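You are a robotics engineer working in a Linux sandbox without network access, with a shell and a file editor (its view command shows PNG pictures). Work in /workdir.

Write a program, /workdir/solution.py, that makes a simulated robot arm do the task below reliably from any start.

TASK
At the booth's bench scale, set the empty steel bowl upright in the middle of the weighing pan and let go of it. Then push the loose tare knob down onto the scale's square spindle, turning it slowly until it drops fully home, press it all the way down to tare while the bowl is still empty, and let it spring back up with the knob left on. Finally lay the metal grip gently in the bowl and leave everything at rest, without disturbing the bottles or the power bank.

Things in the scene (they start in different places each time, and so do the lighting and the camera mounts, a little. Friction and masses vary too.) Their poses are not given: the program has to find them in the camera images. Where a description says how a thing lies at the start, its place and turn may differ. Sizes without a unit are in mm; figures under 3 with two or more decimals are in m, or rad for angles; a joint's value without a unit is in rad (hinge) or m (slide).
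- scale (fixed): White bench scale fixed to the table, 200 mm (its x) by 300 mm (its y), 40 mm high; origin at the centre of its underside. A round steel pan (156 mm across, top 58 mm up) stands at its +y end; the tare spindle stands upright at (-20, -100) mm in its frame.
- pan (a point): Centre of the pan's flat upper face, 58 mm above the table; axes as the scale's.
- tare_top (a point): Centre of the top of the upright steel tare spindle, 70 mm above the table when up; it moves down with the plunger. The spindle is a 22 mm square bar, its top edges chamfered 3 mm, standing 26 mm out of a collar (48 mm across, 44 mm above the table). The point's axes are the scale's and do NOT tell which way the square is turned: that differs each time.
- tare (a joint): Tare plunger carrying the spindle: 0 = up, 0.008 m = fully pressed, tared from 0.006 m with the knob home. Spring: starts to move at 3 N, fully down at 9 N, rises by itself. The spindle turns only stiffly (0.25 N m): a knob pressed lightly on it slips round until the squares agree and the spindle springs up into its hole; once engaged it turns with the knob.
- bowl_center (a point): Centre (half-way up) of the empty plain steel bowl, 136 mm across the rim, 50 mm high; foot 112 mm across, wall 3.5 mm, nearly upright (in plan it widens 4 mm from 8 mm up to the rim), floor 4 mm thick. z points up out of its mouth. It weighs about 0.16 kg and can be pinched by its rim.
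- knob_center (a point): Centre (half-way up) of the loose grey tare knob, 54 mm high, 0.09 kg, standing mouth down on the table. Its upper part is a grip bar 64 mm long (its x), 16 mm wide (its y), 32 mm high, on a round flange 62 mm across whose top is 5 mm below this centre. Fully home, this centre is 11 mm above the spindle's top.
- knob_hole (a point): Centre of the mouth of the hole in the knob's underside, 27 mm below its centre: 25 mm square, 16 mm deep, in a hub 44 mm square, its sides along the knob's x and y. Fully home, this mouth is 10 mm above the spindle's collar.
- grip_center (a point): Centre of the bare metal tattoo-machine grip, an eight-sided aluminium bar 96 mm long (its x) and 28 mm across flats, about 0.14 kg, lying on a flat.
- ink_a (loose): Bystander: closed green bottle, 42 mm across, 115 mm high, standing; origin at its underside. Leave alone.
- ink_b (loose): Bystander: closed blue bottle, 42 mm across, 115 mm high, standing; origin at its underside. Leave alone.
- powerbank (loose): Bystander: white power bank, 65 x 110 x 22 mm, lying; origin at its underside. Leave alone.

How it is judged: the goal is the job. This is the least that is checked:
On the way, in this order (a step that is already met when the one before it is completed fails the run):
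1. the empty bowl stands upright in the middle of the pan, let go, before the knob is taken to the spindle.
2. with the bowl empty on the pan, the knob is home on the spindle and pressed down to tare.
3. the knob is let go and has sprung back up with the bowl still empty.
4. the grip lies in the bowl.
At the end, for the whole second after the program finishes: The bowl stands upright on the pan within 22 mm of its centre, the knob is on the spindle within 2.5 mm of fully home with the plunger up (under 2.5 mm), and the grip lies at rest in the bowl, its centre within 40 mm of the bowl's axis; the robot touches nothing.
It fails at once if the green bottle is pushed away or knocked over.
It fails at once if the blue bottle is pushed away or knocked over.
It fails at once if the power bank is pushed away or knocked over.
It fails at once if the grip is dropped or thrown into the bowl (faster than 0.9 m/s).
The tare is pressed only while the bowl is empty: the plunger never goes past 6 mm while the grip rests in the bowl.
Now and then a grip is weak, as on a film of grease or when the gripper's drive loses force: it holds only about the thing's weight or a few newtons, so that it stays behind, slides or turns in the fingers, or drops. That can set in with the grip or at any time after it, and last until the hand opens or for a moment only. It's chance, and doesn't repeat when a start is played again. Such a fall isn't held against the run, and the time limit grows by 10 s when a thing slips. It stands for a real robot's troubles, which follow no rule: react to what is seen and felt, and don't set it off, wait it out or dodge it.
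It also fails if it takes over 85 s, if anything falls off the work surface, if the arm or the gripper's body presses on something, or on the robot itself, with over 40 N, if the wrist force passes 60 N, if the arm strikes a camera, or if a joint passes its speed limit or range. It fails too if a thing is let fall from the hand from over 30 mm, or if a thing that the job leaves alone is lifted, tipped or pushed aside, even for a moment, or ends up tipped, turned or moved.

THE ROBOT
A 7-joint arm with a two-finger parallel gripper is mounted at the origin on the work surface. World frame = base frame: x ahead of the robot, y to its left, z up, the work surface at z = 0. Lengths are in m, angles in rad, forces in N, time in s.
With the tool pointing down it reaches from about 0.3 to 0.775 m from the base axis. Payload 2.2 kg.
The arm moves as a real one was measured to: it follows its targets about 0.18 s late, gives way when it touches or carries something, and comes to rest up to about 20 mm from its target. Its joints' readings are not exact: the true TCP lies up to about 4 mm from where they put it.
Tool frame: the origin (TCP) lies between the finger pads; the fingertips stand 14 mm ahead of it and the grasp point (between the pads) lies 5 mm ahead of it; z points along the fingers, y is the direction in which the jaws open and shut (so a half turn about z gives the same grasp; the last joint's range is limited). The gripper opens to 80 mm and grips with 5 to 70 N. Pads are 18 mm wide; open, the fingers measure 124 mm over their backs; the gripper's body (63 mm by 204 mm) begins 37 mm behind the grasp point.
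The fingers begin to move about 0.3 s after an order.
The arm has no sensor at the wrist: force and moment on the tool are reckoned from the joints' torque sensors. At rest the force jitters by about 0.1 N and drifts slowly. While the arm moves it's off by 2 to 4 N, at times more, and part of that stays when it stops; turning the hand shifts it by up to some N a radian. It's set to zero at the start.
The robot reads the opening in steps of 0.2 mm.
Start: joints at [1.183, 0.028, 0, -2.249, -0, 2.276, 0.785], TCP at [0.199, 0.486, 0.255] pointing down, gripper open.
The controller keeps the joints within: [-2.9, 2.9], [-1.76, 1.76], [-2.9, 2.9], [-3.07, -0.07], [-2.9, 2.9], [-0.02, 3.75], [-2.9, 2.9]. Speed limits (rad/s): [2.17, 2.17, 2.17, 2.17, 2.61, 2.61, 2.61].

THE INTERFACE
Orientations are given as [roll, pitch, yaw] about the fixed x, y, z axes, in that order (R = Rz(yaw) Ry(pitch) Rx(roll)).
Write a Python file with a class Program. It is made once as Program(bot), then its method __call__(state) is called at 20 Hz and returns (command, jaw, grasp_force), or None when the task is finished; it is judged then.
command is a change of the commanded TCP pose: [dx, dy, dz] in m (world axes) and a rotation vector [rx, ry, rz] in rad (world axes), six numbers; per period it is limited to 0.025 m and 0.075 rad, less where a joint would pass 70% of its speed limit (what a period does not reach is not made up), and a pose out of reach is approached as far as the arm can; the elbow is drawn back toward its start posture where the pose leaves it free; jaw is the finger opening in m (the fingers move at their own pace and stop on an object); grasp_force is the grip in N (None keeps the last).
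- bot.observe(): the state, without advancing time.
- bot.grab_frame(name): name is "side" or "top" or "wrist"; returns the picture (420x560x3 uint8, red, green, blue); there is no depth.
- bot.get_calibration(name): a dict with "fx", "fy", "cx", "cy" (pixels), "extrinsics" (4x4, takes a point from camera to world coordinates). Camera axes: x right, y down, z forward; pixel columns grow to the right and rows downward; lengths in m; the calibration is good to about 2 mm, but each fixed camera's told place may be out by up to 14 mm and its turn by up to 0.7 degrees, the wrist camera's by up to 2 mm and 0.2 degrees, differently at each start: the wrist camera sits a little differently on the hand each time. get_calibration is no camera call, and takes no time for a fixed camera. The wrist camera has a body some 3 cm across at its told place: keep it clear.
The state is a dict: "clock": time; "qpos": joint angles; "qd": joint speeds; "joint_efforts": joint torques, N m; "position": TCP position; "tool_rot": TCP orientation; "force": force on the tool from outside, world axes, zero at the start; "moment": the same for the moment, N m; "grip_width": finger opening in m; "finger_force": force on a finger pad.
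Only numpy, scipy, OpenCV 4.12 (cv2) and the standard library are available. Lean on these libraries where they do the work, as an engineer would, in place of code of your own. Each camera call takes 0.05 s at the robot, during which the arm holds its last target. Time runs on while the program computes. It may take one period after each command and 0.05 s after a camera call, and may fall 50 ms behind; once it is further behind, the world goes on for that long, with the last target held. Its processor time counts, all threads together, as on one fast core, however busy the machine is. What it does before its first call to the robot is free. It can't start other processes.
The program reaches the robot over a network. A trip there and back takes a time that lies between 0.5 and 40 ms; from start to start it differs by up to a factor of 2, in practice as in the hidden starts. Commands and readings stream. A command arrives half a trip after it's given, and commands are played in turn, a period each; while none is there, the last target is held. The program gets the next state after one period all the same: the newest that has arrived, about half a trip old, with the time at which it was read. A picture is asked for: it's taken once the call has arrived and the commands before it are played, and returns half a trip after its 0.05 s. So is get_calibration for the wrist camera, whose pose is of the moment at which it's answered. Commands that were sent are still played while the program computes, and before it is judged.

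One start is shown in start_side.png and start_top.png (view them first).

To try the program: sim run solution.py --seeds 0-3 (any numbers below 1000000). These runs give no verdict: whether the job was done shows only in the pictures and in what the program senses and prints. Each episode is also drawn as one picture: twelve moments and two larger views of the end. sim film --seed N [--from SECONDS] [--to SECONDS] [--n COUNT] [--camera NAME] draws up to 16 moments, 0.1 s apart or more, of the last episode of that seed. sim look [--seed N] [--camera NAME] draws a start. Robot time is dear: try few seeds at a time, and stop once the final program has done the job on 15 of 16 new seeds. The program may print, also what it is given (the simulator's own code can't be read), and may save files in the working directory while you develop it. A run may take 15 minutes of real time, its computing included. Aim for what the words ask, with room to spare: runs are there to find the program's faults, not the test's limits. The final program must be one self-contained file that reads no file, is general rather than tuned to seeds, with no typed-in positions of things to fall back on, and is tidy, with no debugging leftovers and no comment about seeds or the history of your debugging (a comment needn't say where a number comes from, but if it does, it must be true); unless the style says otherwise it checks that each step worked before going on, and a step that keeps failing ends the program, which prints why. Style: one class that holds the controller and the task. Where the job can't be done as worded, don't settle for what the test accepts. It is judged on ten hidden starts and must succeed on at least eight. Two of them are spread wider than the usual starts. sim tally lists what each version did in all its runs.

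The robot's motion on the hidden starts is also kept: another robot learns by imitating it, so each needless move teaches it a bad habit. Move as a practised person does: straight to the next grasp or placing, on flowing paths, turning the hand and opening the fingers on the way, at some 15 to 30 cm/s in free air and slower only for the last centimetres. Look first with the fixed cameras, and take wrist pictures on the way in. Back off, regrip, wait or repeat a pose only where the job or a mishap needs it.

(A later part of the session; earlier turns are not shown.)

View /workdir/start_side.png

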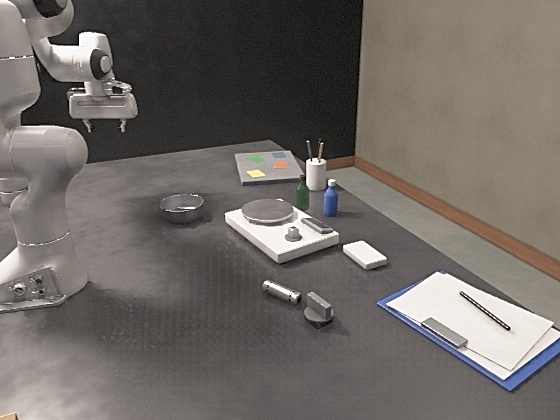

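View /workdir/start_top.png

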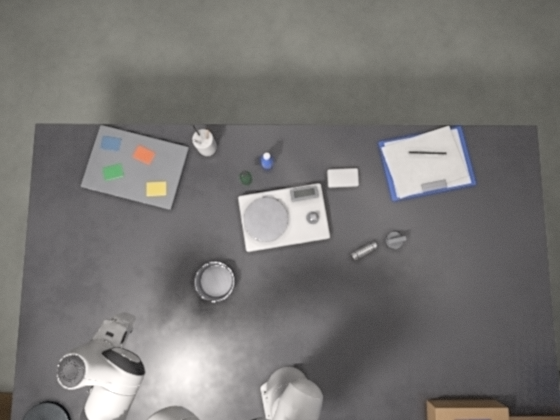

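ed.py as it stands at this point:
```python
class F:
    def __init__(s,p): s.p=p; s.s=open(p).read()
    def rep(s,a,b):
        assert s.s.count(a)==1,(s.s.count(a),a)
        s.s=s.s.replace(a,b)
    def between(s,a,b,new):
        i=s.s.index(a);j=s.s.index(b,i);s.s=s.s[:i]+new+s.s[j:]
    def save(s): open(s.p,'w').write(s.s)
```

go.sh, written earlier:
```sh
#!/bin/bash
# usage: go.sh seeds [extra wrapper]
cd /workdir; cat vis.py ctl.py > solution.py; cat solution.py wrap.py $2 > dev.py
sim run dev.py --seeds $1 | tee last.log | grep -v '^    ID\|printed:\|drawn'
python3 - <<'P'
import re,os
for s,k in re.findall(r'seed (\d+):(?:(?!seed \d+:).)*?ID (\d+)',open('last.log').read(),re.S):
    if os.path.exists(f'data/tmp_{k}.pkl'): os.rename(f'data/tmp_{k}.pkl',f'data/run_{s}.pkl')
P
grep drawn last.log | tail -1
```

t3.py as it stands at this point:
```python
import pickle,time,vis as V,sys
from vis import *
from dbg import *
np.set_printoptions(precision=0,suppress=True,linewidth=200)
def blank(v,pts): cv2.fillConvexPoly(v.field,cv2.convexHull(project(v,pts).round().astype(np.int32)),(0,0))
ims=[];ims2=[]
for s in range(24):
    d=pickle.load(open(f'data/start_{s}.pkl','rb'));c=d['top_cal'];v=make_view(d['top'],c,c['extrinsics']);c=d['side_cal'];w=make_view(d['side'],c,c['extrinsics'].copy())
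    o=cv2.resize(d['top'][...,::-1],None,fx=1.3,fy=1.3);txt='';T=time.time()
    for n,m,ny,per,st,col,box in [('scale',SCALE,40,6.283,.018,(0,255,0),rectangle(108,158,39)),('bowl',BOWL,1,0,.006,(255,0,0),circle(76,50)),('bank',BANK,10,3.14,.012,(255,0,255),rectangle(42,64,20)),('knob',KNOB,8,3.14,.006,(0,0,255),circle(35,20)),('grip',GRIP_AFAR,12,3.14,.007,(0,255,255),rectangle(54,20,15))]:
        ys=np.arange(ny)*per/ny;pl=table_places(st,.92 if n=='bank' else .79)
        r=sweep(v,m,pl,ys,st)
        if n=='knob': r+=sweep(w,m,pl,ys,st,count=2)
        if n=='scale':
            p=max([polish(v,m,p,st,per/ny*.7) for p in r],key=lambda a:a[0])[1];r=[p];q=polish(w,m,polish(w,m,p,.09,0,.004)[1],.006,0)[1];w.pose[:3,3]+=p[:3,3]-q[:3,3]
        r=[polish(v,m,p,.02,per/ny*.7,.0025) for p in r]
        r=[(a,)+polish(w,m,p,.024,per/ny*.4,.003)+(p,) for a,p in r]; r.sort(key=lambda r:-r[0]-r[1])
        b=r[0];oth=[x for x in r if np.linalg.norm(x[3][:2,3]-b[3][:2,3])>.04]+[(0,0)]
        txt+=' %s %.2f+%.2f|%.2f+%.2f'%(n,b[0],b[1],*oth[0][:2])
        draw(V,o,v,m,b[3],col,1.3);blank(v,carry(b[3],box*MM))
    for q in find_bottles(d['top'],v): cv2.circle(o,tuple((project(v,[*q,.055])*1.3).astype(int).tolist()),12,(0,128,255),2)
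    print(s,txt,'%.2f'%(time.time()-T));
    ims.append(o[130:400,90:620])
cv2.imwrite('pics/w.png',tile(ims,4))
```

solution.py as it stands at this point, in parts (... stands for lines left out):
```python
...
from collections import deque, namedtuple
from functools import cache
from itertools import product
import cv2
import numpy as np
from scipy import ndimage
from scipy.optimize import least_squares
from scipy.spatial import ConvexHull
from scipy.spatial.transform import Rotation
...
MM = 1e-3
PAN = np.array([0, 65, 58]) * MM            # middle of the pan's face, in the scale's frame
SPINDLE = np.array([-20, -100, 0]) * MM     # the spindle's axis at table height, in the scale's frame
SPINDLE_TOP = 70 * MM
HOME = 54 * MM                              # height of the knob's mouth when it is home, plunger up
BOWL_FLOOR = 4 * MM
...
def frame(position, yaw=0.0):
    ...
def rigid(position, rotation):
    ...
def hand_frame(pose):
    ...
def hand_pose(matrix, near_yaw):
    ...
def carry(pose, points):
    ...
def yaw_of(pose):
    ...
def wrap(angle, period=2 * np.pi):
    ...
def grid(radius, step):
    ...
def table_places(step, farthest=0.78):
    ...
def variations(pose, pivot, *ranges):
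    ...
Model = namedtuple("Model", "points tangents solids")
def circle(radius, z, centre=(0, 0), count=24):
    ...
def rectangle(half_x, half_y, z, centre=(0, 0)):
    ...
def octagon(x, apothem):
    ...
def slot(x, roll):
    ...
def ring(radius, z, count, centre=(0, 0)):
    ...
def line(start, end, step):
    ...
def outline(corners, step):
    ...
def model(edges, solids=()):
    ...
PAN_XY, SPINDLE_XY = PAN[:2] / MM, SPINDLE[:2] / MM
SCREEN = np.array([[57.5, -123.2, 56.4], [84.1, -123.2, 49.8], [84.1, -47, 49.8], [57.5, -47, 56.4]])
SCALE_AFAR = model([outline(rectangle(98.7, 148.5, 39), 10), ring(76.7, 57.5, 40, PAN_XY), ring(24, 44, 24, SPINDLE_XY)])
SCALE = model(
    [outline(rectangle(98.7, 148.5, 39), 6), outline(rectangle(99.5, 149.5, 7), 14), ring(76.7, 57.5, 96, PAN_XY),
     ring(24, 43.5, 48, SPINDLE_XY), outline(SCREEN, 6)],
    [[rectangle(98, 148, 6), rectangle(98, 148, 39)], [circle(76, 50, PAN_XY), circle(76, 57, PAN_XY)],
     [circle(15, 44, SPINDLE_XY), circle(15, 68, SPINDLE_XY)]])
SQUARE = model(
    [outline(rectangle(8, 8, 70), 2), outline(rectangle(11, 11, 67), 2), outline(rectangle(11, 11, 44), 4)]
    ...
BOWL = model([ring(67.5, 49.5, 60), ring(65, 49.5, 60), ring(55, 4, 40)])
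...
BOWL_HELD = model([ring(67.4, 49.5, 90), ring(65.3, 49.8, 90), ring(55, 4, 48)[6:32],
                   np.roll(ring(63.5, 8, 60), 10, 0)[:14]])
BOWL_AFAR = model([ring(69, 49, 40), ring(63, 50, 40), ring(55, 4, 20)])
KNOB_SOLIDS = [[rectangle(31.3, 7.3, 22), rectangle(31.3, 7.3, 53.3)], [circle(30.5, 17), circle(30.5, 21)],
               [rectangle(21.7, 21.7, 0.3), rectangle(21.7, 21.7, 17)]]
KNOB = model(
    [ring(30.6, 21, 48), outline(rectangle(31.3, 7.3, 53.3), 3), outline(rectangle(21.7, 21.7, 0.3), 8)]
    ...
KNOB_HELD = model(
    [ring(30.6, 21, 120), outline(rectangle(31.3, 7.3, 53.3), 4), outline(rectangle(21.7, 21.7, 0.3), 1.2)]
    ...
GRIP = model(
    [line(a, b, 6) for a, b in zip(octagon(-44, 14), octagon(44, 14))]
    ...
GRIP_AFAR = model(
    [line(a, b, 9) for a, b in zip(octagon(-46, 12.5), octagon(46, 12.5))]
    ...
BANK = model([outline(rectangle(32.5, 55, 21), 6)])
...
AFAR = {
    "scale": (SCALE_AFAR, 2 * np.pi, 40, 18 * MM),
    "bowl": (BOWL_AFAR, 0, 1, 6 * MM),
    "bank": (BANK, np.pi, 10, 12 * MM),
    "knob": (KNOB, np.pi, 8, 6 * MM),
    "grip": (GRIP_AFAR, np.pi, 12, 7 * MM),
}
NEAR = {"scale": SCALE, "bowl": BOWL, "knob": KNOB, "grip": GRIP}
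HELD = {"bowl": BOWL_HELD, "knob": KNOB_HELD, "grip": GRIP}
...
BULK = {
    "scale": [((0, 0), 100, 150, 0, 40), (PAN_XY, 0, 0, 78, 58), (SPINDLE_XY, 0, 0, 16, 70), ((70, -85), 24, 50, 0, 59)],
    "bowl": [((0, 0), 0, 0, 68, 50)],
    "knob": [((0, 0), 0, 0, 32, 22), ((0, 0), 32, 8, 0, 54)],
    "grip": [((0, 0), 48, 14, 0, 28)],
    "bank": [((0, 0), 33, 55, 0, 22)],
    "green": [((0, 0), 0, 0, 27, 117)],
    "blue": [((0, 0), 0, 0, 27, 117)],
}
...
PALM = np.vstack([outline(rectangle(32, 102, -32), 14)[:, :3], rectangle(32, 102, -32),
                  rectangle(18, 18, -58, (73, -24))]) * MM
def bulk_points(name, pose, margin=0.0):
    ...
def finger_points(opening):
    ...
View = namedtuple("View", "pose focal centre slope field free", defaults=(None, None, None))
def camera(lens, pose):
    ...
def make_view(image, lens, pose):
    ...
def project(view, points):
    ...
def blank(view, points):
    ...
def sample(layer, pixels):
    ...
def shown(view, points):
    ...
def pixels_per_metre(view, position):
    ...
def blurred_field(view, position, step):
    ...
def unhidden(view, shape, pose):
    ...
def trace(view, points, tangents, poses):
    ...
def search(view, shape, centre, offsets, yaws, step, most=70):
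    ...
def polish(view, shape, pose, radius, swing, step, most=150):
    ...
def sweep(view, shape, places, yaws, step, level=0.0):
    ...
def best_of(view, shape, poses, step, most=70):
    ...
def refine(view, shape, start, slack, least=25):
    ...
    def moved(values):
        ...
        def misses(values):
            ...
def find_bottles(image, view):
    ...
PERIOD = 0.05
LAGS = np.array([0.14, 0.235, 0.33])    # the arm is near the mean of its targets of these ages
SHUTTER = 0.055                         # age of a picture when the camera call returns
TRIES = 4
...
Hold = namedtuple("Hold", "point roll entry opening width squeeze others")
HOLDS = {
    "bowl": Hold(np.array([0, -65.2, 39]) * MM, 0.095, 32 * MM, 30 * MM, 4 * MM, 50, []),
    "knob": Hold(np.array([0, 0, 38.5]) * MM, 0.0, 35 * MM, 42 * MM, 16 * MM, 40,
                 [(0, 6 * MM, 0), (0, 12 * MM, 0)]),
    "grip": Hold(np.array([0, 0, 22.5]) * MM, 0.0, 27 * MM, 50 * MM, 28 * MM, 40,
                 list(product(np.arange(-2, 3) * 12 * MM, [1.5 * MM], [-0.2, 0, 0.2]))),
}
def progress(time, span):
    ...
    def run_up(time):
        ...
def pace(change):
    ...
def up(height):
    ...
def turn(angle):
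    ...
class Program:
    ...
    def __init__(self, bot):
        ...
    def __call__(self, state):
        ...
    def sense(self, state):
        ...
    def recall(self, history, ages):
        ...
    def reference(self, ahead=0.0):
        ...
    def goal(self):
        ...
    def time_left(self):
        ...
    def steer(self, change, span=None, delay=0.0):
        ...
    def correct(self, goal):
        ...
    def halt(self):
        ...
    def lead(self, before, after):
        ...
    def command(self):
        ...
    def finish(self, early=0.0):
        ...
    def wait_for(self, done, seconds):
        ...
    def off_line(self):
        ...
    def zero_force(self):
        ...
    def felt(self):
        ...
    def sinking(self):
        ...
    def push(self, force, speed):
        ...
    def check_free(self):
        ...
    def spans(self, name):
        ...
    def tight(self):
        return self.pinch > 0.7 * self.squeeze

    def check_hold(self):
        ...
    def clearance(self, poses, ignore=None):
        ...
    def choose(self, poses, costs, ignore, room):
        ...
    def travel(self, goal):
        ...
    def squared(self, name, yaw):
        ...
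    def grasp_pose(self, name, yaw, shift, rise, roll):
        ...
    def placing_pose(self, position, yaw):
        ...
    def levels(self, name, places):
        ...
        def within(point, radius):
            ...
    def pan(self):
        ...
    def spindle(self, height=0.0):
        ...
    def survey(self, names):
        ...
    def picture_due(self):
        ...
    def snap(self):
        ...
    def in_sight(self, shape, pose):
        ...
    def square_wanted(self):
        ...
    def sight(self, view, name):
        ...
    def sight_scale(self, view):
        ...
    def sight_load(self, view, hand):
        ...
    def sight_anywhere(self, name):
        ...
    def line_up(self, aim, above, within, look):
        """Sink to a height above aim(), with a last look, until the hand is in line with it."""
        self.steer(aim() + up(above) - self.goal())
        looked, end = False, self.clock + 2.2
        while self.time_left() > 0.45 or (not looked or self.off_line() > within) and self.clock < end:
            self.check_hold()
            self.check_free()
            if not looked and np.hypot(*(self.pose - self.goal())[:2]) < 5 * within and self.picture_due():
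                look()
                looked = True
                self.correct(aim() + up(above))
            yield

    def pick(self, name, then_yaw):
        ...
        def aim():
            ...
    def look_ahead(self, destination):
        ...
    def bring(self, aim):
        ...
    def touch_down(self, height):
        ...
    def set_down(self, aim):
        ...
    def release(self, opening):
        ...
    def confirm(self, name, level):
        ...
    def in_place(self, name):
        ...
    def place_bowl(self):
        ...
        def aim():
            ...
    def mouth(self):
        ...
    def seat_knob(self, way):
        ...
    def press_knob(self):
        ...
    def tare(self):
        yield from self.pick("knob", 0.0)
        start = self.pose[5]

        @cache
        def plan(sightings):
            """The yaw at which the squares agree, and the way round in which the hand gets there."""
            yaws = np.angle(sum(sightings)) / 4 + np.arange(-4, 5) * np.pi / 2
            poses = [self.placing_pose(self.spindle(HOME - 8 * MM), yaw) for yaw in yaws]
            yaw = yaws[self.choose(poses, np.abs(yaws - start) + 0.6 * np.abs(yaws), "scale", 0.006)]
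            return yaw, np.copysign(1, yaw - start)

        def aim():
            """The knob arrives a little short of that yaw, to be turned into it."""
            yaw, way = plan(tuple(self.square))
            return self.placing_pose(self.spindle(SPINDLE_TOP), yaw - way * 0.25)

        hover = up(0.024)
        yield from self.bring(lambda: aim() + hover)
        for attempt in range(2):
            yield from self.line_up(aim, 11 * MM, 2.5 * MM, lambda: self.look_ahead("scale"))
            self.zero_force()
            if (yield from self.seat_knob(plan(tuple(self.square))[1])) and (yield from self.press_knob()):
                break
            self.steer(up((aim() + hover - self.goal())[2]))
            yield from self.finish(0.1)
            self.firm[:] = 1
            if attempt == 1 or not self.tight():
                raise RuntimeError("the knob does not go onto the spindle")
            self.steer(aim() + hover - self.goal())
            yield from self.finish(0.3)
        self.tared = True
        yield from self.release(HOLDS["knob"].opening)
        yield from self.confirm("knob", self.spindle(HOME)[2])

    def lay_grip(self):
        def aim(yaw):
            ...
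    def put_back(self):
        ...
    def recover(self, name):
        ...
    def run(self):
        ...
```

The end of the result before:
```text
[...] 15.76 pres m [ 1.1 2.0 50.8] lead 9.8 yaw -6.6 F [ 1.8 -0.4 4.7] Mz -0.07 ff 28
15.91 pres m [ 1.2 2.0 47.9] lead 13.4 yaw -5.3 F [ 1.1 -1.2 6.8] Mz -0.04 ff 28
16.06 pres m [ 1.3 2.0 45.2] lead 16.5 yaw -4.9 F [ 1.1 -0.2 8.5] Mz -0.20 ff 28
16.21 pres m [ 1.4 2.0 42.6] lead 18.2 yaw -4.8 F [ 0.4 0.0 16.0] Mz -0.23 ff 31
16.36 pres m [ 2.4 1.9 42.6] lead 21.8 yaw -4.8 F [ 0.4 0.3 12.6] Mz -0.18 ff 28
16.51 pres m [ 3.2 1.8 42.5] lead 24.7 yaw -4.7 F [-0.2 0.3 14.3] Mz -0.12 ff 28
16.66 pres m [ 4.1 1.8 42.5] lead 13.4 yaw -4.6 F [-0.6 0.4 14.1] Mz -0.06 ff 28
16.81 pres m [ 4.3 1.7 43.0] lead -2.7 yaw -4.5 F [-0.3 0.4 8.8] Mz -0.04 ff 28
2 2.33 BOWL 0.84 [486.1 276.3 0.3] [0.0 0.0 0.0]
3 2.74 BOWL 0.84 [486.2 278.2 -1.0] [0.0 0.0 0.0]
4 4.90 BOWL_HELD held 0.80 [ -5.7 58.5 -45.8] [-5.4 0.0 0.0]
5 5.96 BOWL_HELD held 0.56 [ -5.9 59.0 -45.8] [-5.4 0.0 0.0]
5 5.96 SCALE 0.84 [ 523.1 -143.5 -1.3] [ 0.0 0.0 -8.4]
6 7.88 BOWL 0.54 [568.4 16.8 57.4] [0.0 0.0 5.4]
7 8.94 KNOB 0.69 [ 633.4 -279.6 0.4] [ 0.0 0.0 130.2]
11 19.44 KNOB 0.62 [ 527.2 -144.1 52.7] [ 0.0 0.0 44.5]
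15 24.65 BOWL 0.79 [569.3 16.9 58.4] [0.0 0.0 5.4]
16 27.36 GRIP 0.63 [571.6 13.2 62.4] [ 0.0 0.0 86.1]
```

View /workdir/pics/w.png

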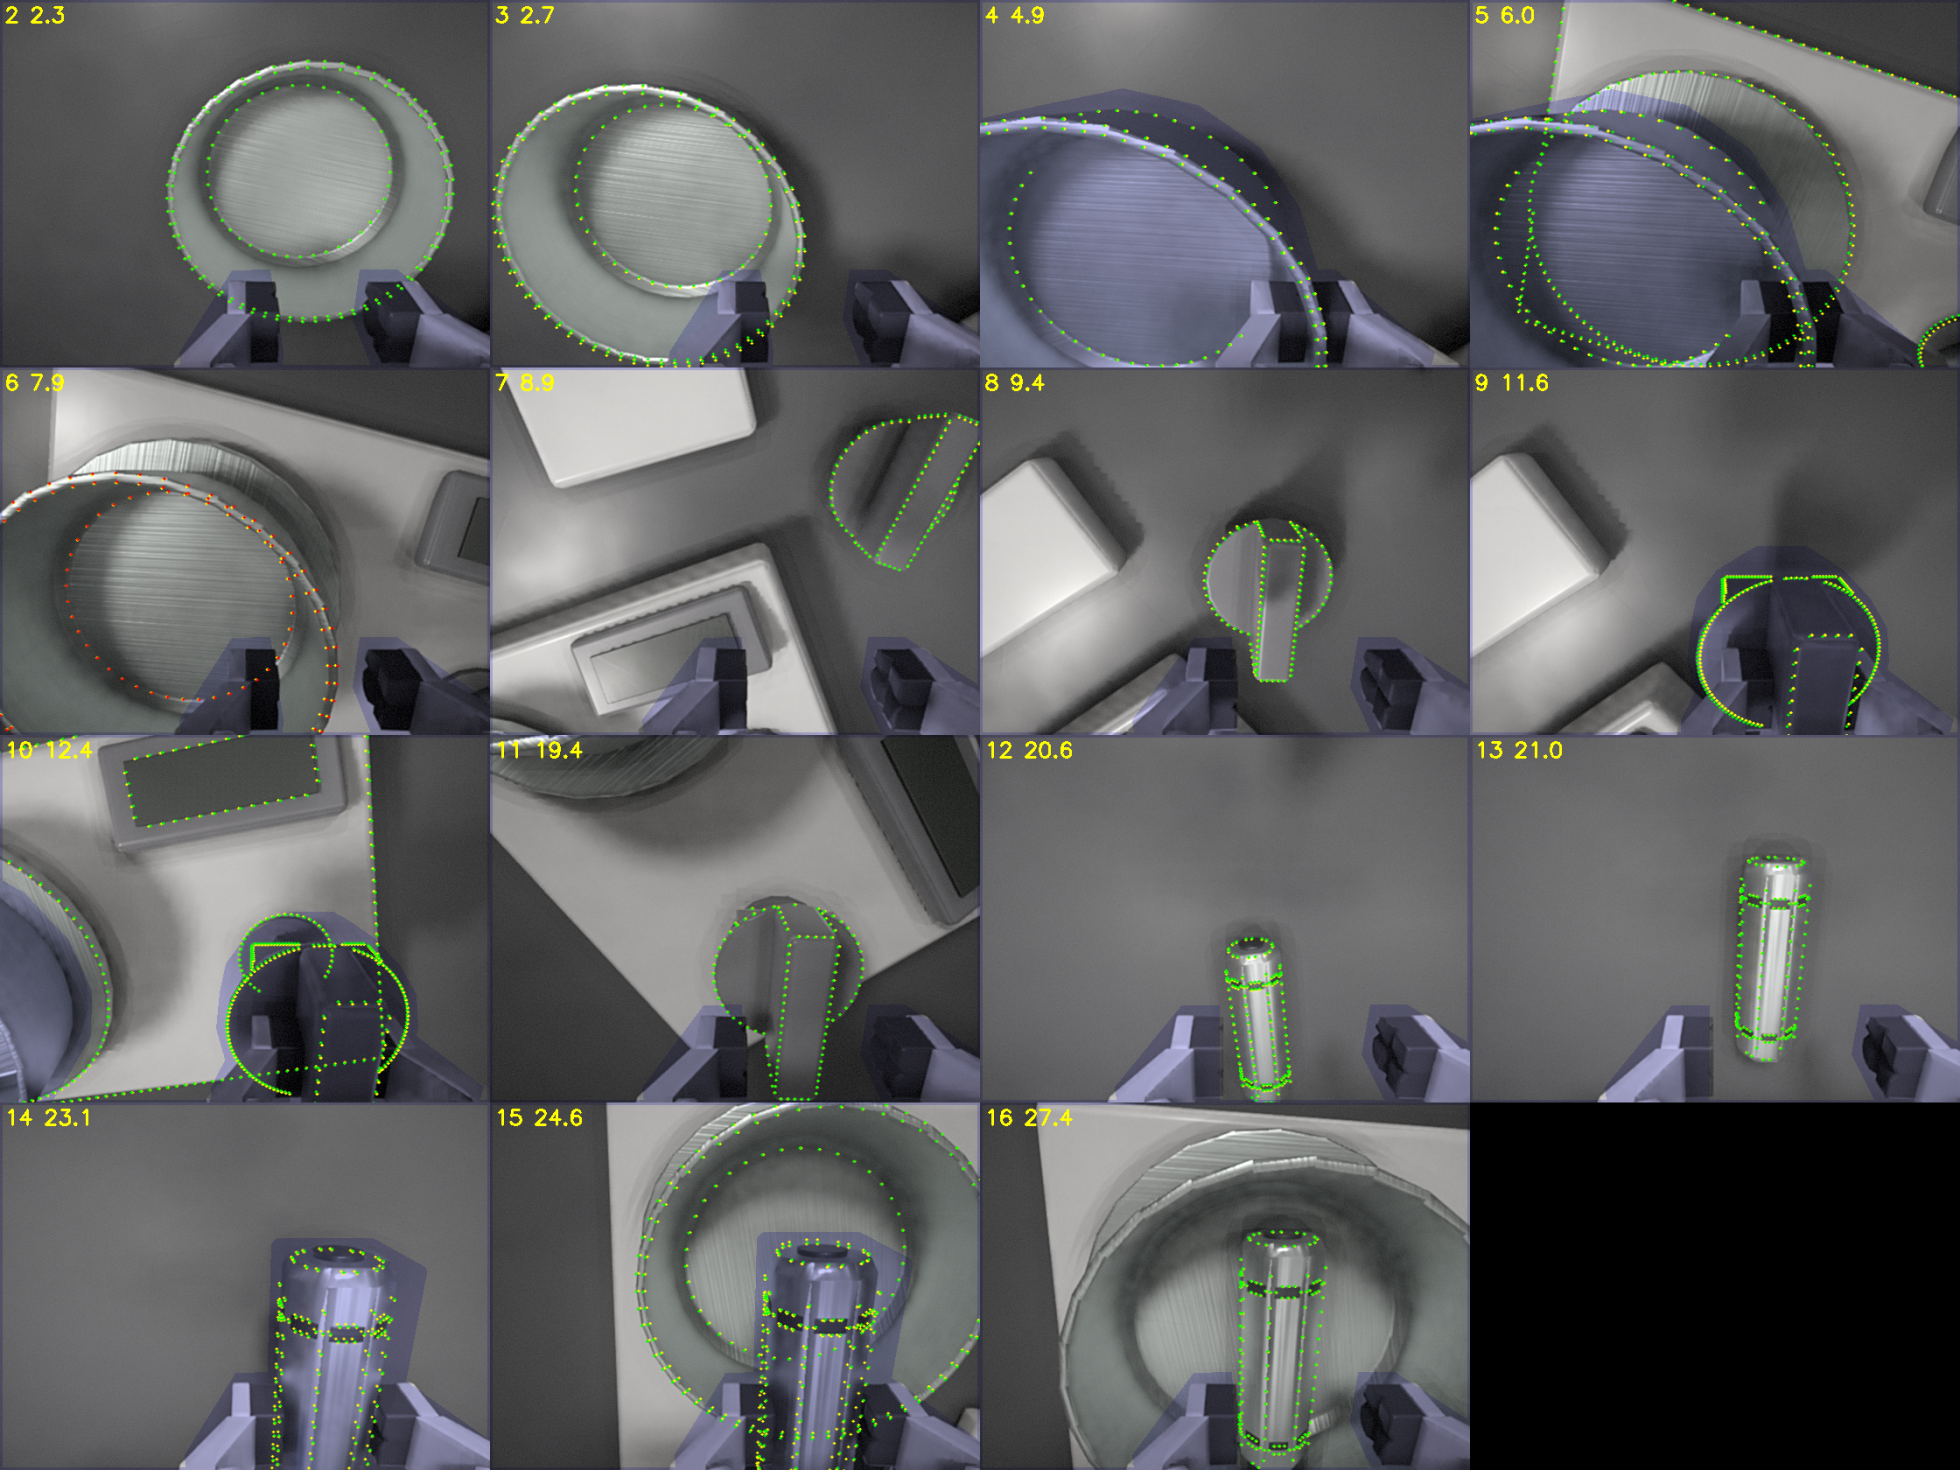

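```bash
cd /workdir && python3 - <<'E'
from ed import F
f=F('ctl.py')
f.rep("self.pinch > 0.7 * self.squeeze","self.pinch > 0.8 * self.squeeze")
f.rep("self.line_up(aim, 11 * MM, 2.5 * MM,","self.line_up(aim, 11 * MM, 3.5 * MM,")
f.rep("< 5 * within and","< 4 * within and")
f.save()
E
cat > drop.py <<'E'

import os, json
class Program(Program):
    plan = None
    def meddle(self, r):
        if r is None: return r
        if self.plan is None:
            plans = json.load(open('/workdir/plans.json'))
            n = int(open('/workdir/count').read()) if False else None
            self.plan = dict(plans[self.id]); self.until = 0
        if self.load in self.plan and self.picked_at is not None:
            dest = self.spindle() if self.load == 'knob' else self.pan()
            here = (hand_frame(self.pose) @ self.held)[:2, 3]
            if np.hypot(*(here - dest[:2])) < self.plan[self.load] + 0.27 * 0.35:
                print('   inject', self.load, '%.1f' % self.clock)
                self.until, self.gap = self.clock + 0.35, HOLDS[self.load].width + 0.002
                del self.plan[self.load]
        if self.clock < self.until and r[1] == 0: return r[0], self.gap, r[2]
        return r
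E
cat > mkplan.py <<'E'
import pickle,json,sys
P=eval(sys.argv[1])
json.dump({'%d'%(abs(pickle.load(open(f'data/start_{s}.pkl','rb'))['top_cal']['extrinsics'][0][3])*1e7):p for s,p in P.items()},open('plans.json','w'))
E
python3 mkplan.py "{16:dict(bowl=.17,knob=.17,grip=.3),17:dict(bowl=.09,knob=.07,grip=.15),18:dict(bowl=.04,knob=.12,grip=.08)}"; ./go.sh 16-18 drop.py; grep drawn last.log
```

```text
seed 16: ran (53.37 s, 1.28 s of it while the program computed)
  peaks (forces smoothed over 0.04 s; joint_speed as a share of its limit): {'wrist_N': 24.45, 'joint_speed': 0.49}
       inject bowl 4.1
    At 4.4 s the hold on the bowl is weak.
    At 9.9 s the hold on the bowl is weak.
       inject knob 21.5
    At 21.9 s the hold on the knob is weak.
       inject grip 36.0
    At 36.8 s the grip slipped.
    Done.
seed 17: ran (36.55 s, 3.12 s of it while the program computed)
  peaks (forces smoothed over 0.04 s; joint_speed as a share of its limit): {'wrist_N': 26.86, 'joint_speed': 0.65}
       inject bowl 5.0
    At 9.4 s the bowl is not in its place.
       inject knob 22.9
    At 23.7 s the knob slipped.
    At 28.6 s the hand bumped into something.
    Giving up: the fixed cameras do not show the knob
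seed 18: ran (30.04 s, 0.88 s of it while the program computed)
  peaks (forces smoothed over 0.04 s; joint_speed as a share of its limit): {'wrist_N': 14.36, 'joint_speed': 0.47}
       inject bowl 5.6
       inject knob 12.5
    At 13.2 s the knob slipped.
       inject grip 26.6
    At 27.4 s the grip slipped.
    Done.
3 run
seed 18 drawn, picture: /workdir/pics/film_52_18.png
seed 16 drawn, picture: /workdir/pics/film_52_16.png
seed 17 drawn, picture: /workdir/pics/film_52_17.png
seed 18 drawn, picture: /workdir/pics/film_52_18.png
```

```bash
cd /workdir && python3 summ.py 16 17 18; python3 show.py 17 p 4 40 | sed 's/  */ /g' | grep -v "^[0-9]* [0-9.]* [A-Z_]* \(held \)\?-" | head -70
```

View /workdir/pics/w.png

View /workdir/pics/film_52_17.png

```text
== seed 16 pick 2.1 line_ 0.5 pick 1.5 bring 0.3 put_b 0.5 touch 0.5 relea 0.8 recov 0.8 pick 0.5 line_ 0.4 pick 1.5 bring 0.5 put_b 0.7 touch 0.2 relea 0.8 recov 0.8 pick 0.5 line_ 0.4 pick 1.5 bring 1.2 line_ 0.5 touch 0.8 relea 0.8 confi 0.2 pick 1.6 line_ 0.4 pick 1.4 bring 0.4 put_b 0.4 recov 1.6 pick 0.5 line_ 0.4 pick 1.4 bring 1.2 line_ 0.6 seat_ 1.4 press 1.1 relea 0.8 confi 0.2 pick 1.5 line_ 0.4 pick 1.4 bring 1.9 put_b 0.1 recov 5.4 pick 3.1 line_ 0.5 pick 1.5 bring 1.6 line_ 0.5 set_d 0.7 touch 0.5 relea 0.8 confi 0.1
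  fits bo91 bo75 bo84 bo32 bo16 bo87 bo81 bo82 bo20 bo23 bo82 bo75 bo*63 bo*53 sc85 bo62 sc95 sq71 kn82 kn83 kn85 kn29 kn29 kn80 kn83 kn*81 kn*83 sc91 kn75 gr70 gr77 gr*65 gr47 gr20 gr29 gr38 gr45 gr39 gr41 gr18 gr56 gr58 gr36 gr37 gr36 gr24 gr50 gr52 gr26 gr23 gr27 gr28 gr23 gr47 gr47 gr38 gr61 gr79 gr*64 gr*58 bo83 gr69
  bowl [-0.6 -2.5 -0.3] knob [1.5 0.5 1.3] grip [ 5.0 -1.9  4.0] entry [3.6 1.6 3.6 3.1 3.8 1.6 2.8] sq [4.7] knobyaw 5.4
== seed 17 pick 1.7 line_ 0.6 pick 1.5 bring 1.5 line_ 0.6 touch 1.0 relea 0.8 confi 1.7 recov 2.4 pick 0.8 line_ 0.5 pick 1.5 bring 1.1 line_ 0.6 touch 0.9 relea 0.8 confi 0.2 pick 1.8 line_ 0.4 pick 1.5 bring 1.4 line_ 0.6 put_b 0.1 recov 2.5 pick 1.1 line_ 0.5 pick 0.8 recov 6.3
  fits bo91 bo68 bo*72 bo*0 bo*8 sc86 bo1 bo6 bo17 bo22 bo22 bo20 bo22 bo18 bo22 bo17 bo16 bo24 bo24 bo43 bo43 bo28 bo76 bo78 bo31 bo20 bo28 bo13 bo49 bo58 bo90 bo73 bo*38 bo*42 sc70 bo55 sc76 sq67 sc91 sq76 kn78 kn77 kn*83 kn*31 sc91 kn21 kn34 kn13 kn29 kn38 kn20 kn24 kn24 kn42 kn28 kn46 kn40 kn52 kn57 kn52 kn37 kn37 kn34 kn45 kn36 kn35 kn25 kn31 kn43 kn26 kn31 kn50 kn60 kn45 kn47 kn61 kn31 kn24 kn22 kn26 kn35 kn31 kn30 kn35 kn24 kn30 kn34 kn57 kn37 kn56 kn31 kn25 kn23 kn24 kn34 kn34 kn41 kn46 kn32 kn47 kn35 kn53 kn47 kn34
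  bowl [ 0.2  3.3 -2.1] knob [ 69.1 166.4 -16.9] grip [-142.8 -459.5  -55.9] entry [3.2 6.1 2.0] sq [59.0 61.0] knobyaw 25.1
== seed 18 pick 2.6 line_ 0.4 pick 1.5 bring 1.3 line_ 0.7 touch 0.4 relea 0.8 confi 0.2 pick 2.0 line_ 0.4 pick 1.5 bring 1.3 line_ 0.4 put_b 0.1 recov 0.8 pick 0.6 line_ 0.6 pick 1.5 bring 0.9 line_ 0.6 seat_ 1.4 press 1.0 relea 0.8 confi 0.1 pick 1.6 line_ 0.7 pick 1.4 bring 1.5 line_ 0.6 set_d 0.0 put_b 0.1 recov 0.9
  fits bo64 bo83 bo*65 bo*40 sc74 bo82 sc89 sq57 sc87 sq47 kn82 kn86 kn*87 kn75 kn25 kn24 kn32 kn34 kn35 kn34 kn41 kn74 kn73 kn*67 kn*78 sc94 kn69 gr62 gr63 gr*72 gr*17 bo64 gr29 gr31 gr23 gr28 gr29 gr21 gr34 gr28 gr76 gr73
  bowl [-2.7 -1.4 -0.7] knob [0.7 0.6 2.1] grip [15.0  8.5  2.8] entry [3.2 2.4 5.4 5.0] sq [32.4 17.7] knobyaw 27.4
4 4.41 BOWL_HELD held 0.73 [ 7.5 59.7 -45.8] [-5.4 0.0 -0.0]
5 5.72 BOWL_HELD held 0.00 [ 19.5 56.7 -45.5] [-5.4 0.0 -0.0]
5 5.72 BOWL_HELD held 0.08 [ 19.6 55.3 -52.1] [-5.5 8.0 -0.8]
5 5.72 SCALE 0.86 [545.1 -63.3 0.2] [ 0.0 0.0 -5.6]
6 7.88 BOWL 0.01 [587.8 96.4 58.2] [ 0.0 0.0 11.4]
6 7.88 BOWL 0.06 [588.2 96.3 57.4] [ 0.0 0.0 11.4]
7 8.29 BOWL 0.17 [607.2 95.3 57.5] [ 0.0 0.0 11.4]
8 8.70 BOWL 0.23 [604.7 99.4 56.9] [ 0.0 0.0 11.4]
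9 9.06 BOWL 0.22 [611.4 97.6 56.8] [ 0.0 0.0 11.4]
10 10.28 BOWL 0.21 [564.4 211.2 1.3] [0.0 0.0 0.0]
10 10.28 BOWL 0.22 [538.9 243.0 -0.1] [0.0 0.0 0.0]
10 10.28 BOWL 0.19 [523.2 246.0 -1.4] [0.0 0.0 0.0]
10 10.28 BOWL 0.23 [586.9 193.5 39.9] [0.0 0.0 0.0]
10 10.28 BOWL 0.18 [603.0 14.4 39.1] [0.0 0.0 0.0]
10 10.28 BOWL 0.16 [569.7 -87.8 40.5] [0.0 0.0 0.0]
10 10.28 BOWL 0.24 [595.7 80.5 56.0] [0.0 0.0 0.0]
10 10.28 BOWL 0.24 [595.7 80.5 56.0] [0.0 0.0 0.0]
10 10.28 BOWL 0.43 [596.0 90.6 42.4] [ 9.6 -1.0 -0.8]
10 10.28 BOWL 0.43 [596.0 90.6 42.4] [ 9.6 -1.0 -0.8]
10 10.28 BOWL 0.29 [569.0 208.6 26.1] [ 4.7 23.0 -0.1]
11 11.83 BOWL 0.77 [512.4 270.0 -4.3] [0.0 0.0 0.0]
11 11.83 BOWL 0.79 [514.0 269.8 -5.7] [0.0 0.0 0.0]
11 11.83 BOWL 0.32 [536.1 215.0 -1.6] [0.0 0.0 0.0]
11 11.83 BOWL 0.20 [606.6 -45.7 39.6] [0.0 0.0 0.0]
11 11.83 BOWL 0.28 [540.2 199.8 38.0] [0.0 0.0 0.0]
11 11.83 BOWL 0.13 [596.3 -73.0 37.3] [0.0 0.0 0.0]
11 11.83 BOWL 0.49 [592.4 86.7 55.7] [0.0 0.0 0.0]
11 11.83 BOWL 0.59 [593.1 85.9 57.4] [0.0 0.0 0.0]
12 12.22 BOWL 0.91 [511.5 272.3 -8.4] [0.0 0.0 0.0]
13 13.03 BOWL 0.73 [504.9 278.4 -5.1] [0.0 0.0 0.0]
14 15.19 BOWL_HELD held 0.39 [ 0.4 62.9 -46.7] [-5.4 0.0 -0.0]
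15 16.15 BOWL_HELD held 0.42 [ -0.0 61.4 -46.6] [-5.4 0.0 -0.0]
15 16.15 SCALE 0.71 [545.5 -63.6 -1.1] [ 0.0 0.0 -5.8]
16 18.11 BOWL 0.56 [584.0 97.6 56.6] [ 0.0 0.0 11.5]
17 18.82 SCALE 0.76 [548.1 -66.3 0.4] [ 0.0 0.0 -5.8]
17 18.82 SQUARE 0.68 [546.5 -66.4 0.4] [ 0.0 0.0 59.0]
18 19.18 SCALE 0.91 [550.7 -65.3 -0.7] [ 0.0 0.0 -5.7]
18 19.18 SQUARE 0.76 [549.6 -64.4 -0.7] [ 0.0 0.0 61.0]
19 19.84 KNOB 0.79 [ 518.2 -370.6 -0.8] [ 0.0 0.0 143.2]
20 20.21 KNOB 0.78 [ 519.8 -371.5 -0.9] [ 0.0 0.0 143.0]
21 22.37 KNOB_HELD held 0.83 [ 1.0 -1.0 -39.0] [0.0 0.0 0.0]
22 23.62 KNOB_HELD held 0.31 [ 10.5 -2.1 -54.9] [0.0 0.0 0.0]
22 23.62 SCALE 0.91 [548.5 -68.1 0.7] [ 0.0 0.0 -5.4]
23 24.68 KNOB 0.21 [ 481.5 -141.1 -2.0] [ 0.0 0.0 77.8]
23 24.68 KNOB 0.35 [ 529.3 -121.8 0.9] [ 0.0 0.0 -5.5]
23 24.68 KNOB 0.14 [699.7 -24.9 0.5] [ 0.0 0.0 168.2]
23 24.68 KNOB 0.29 [581.4 6.3 38.7] [ 0.0 0.0 170.3]
23 24.68 KNOB 0.38 [638.9 -69.8 38.6] [ 0.0 0.0 84.5]
23 24.68 KNOB 0.20 [672.3 28.2 40.9] [ 0.0 0.0 84.9]
23 24.68 KNOB 0.24 [549.0 -78.5 56.1] [ 0.0 0.0 79.5]
23 24.68 KNOB 0.24 [549.0 -78.5 56.1] [ 0.0 0.0 79.5]
23 24.68 KNOB 0.42 [563.6 56.2 58.5] [ 0.0 0.0 50.8]
23 24.68 KNOB 0.28 [622.5 71.1 57.6] [ 0.0 0.0 104.5]
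23 24.68 KNOB 0.46 [566.9 60.6 58.4] [ 0.0 0.0 50.9]
23 24.68 KNOB 0.41 [591.4 79.2 56.7] [ 0.0 0.0 24.2]
23 24.68 KNOB 0.53 [573.7 57.2 38.2] [-32.3 7.8 48.1]
23 24.68 KNOB 0.58 [573.4 57.5 38.1] [-32.1 7.6 47.5]
23 24.68 KNOB 0.52 [590.4 59.1 46.3] [-32.1 17.9 34.9]
24 26.33 KNOB 0.37 [ 629.3 -122.9 4.7] [ 0.0 0.0 -2.3]
24 26.33 KNOB 0.37 [ 521.4 -126.5 4.3] [ 0.0 0.0 174.0]
24 26.33 KNOB 0.35 [669.1 34.6 4.6] [ 0.0 0.0 85.3]
24 26.33 KNOB 0.45 [584.3 8.3 40.1] [ 0.0 0.0 171.2]
24 26.33 KNOB 0.37 [663.6 86.8 41.8] [ 0.0 0.0 97.5]
24 26.33 KNOB 0.36 [513.5 38.9 40.4] [ 0.0 0.0 83.5]
24 26.33 KNOB 0.26 [544.7 -79.7 42.6] [ 0.0 0.0 112.4]
24 26.33 KNOB 0.31 [542.3 -87.2 54.1] [ 0.0 0.0 98.8]
24 26.33 KNOB 0.44 [646.3 66.2 59.4] [ 0.0 0.0 97.5]
24 26.33 KNOB 0.27 [538.9 117.8 56.9] [ 0.0 0.0 31.9]
24 26.33 KNOB 0.31 [549.3 122.7 58.9] [ 0.0 0.0 57.9]
24 26.33 KNOB 0.50 [610.6 67.7 66.7] [ 0.0 0.0 106.8]
```

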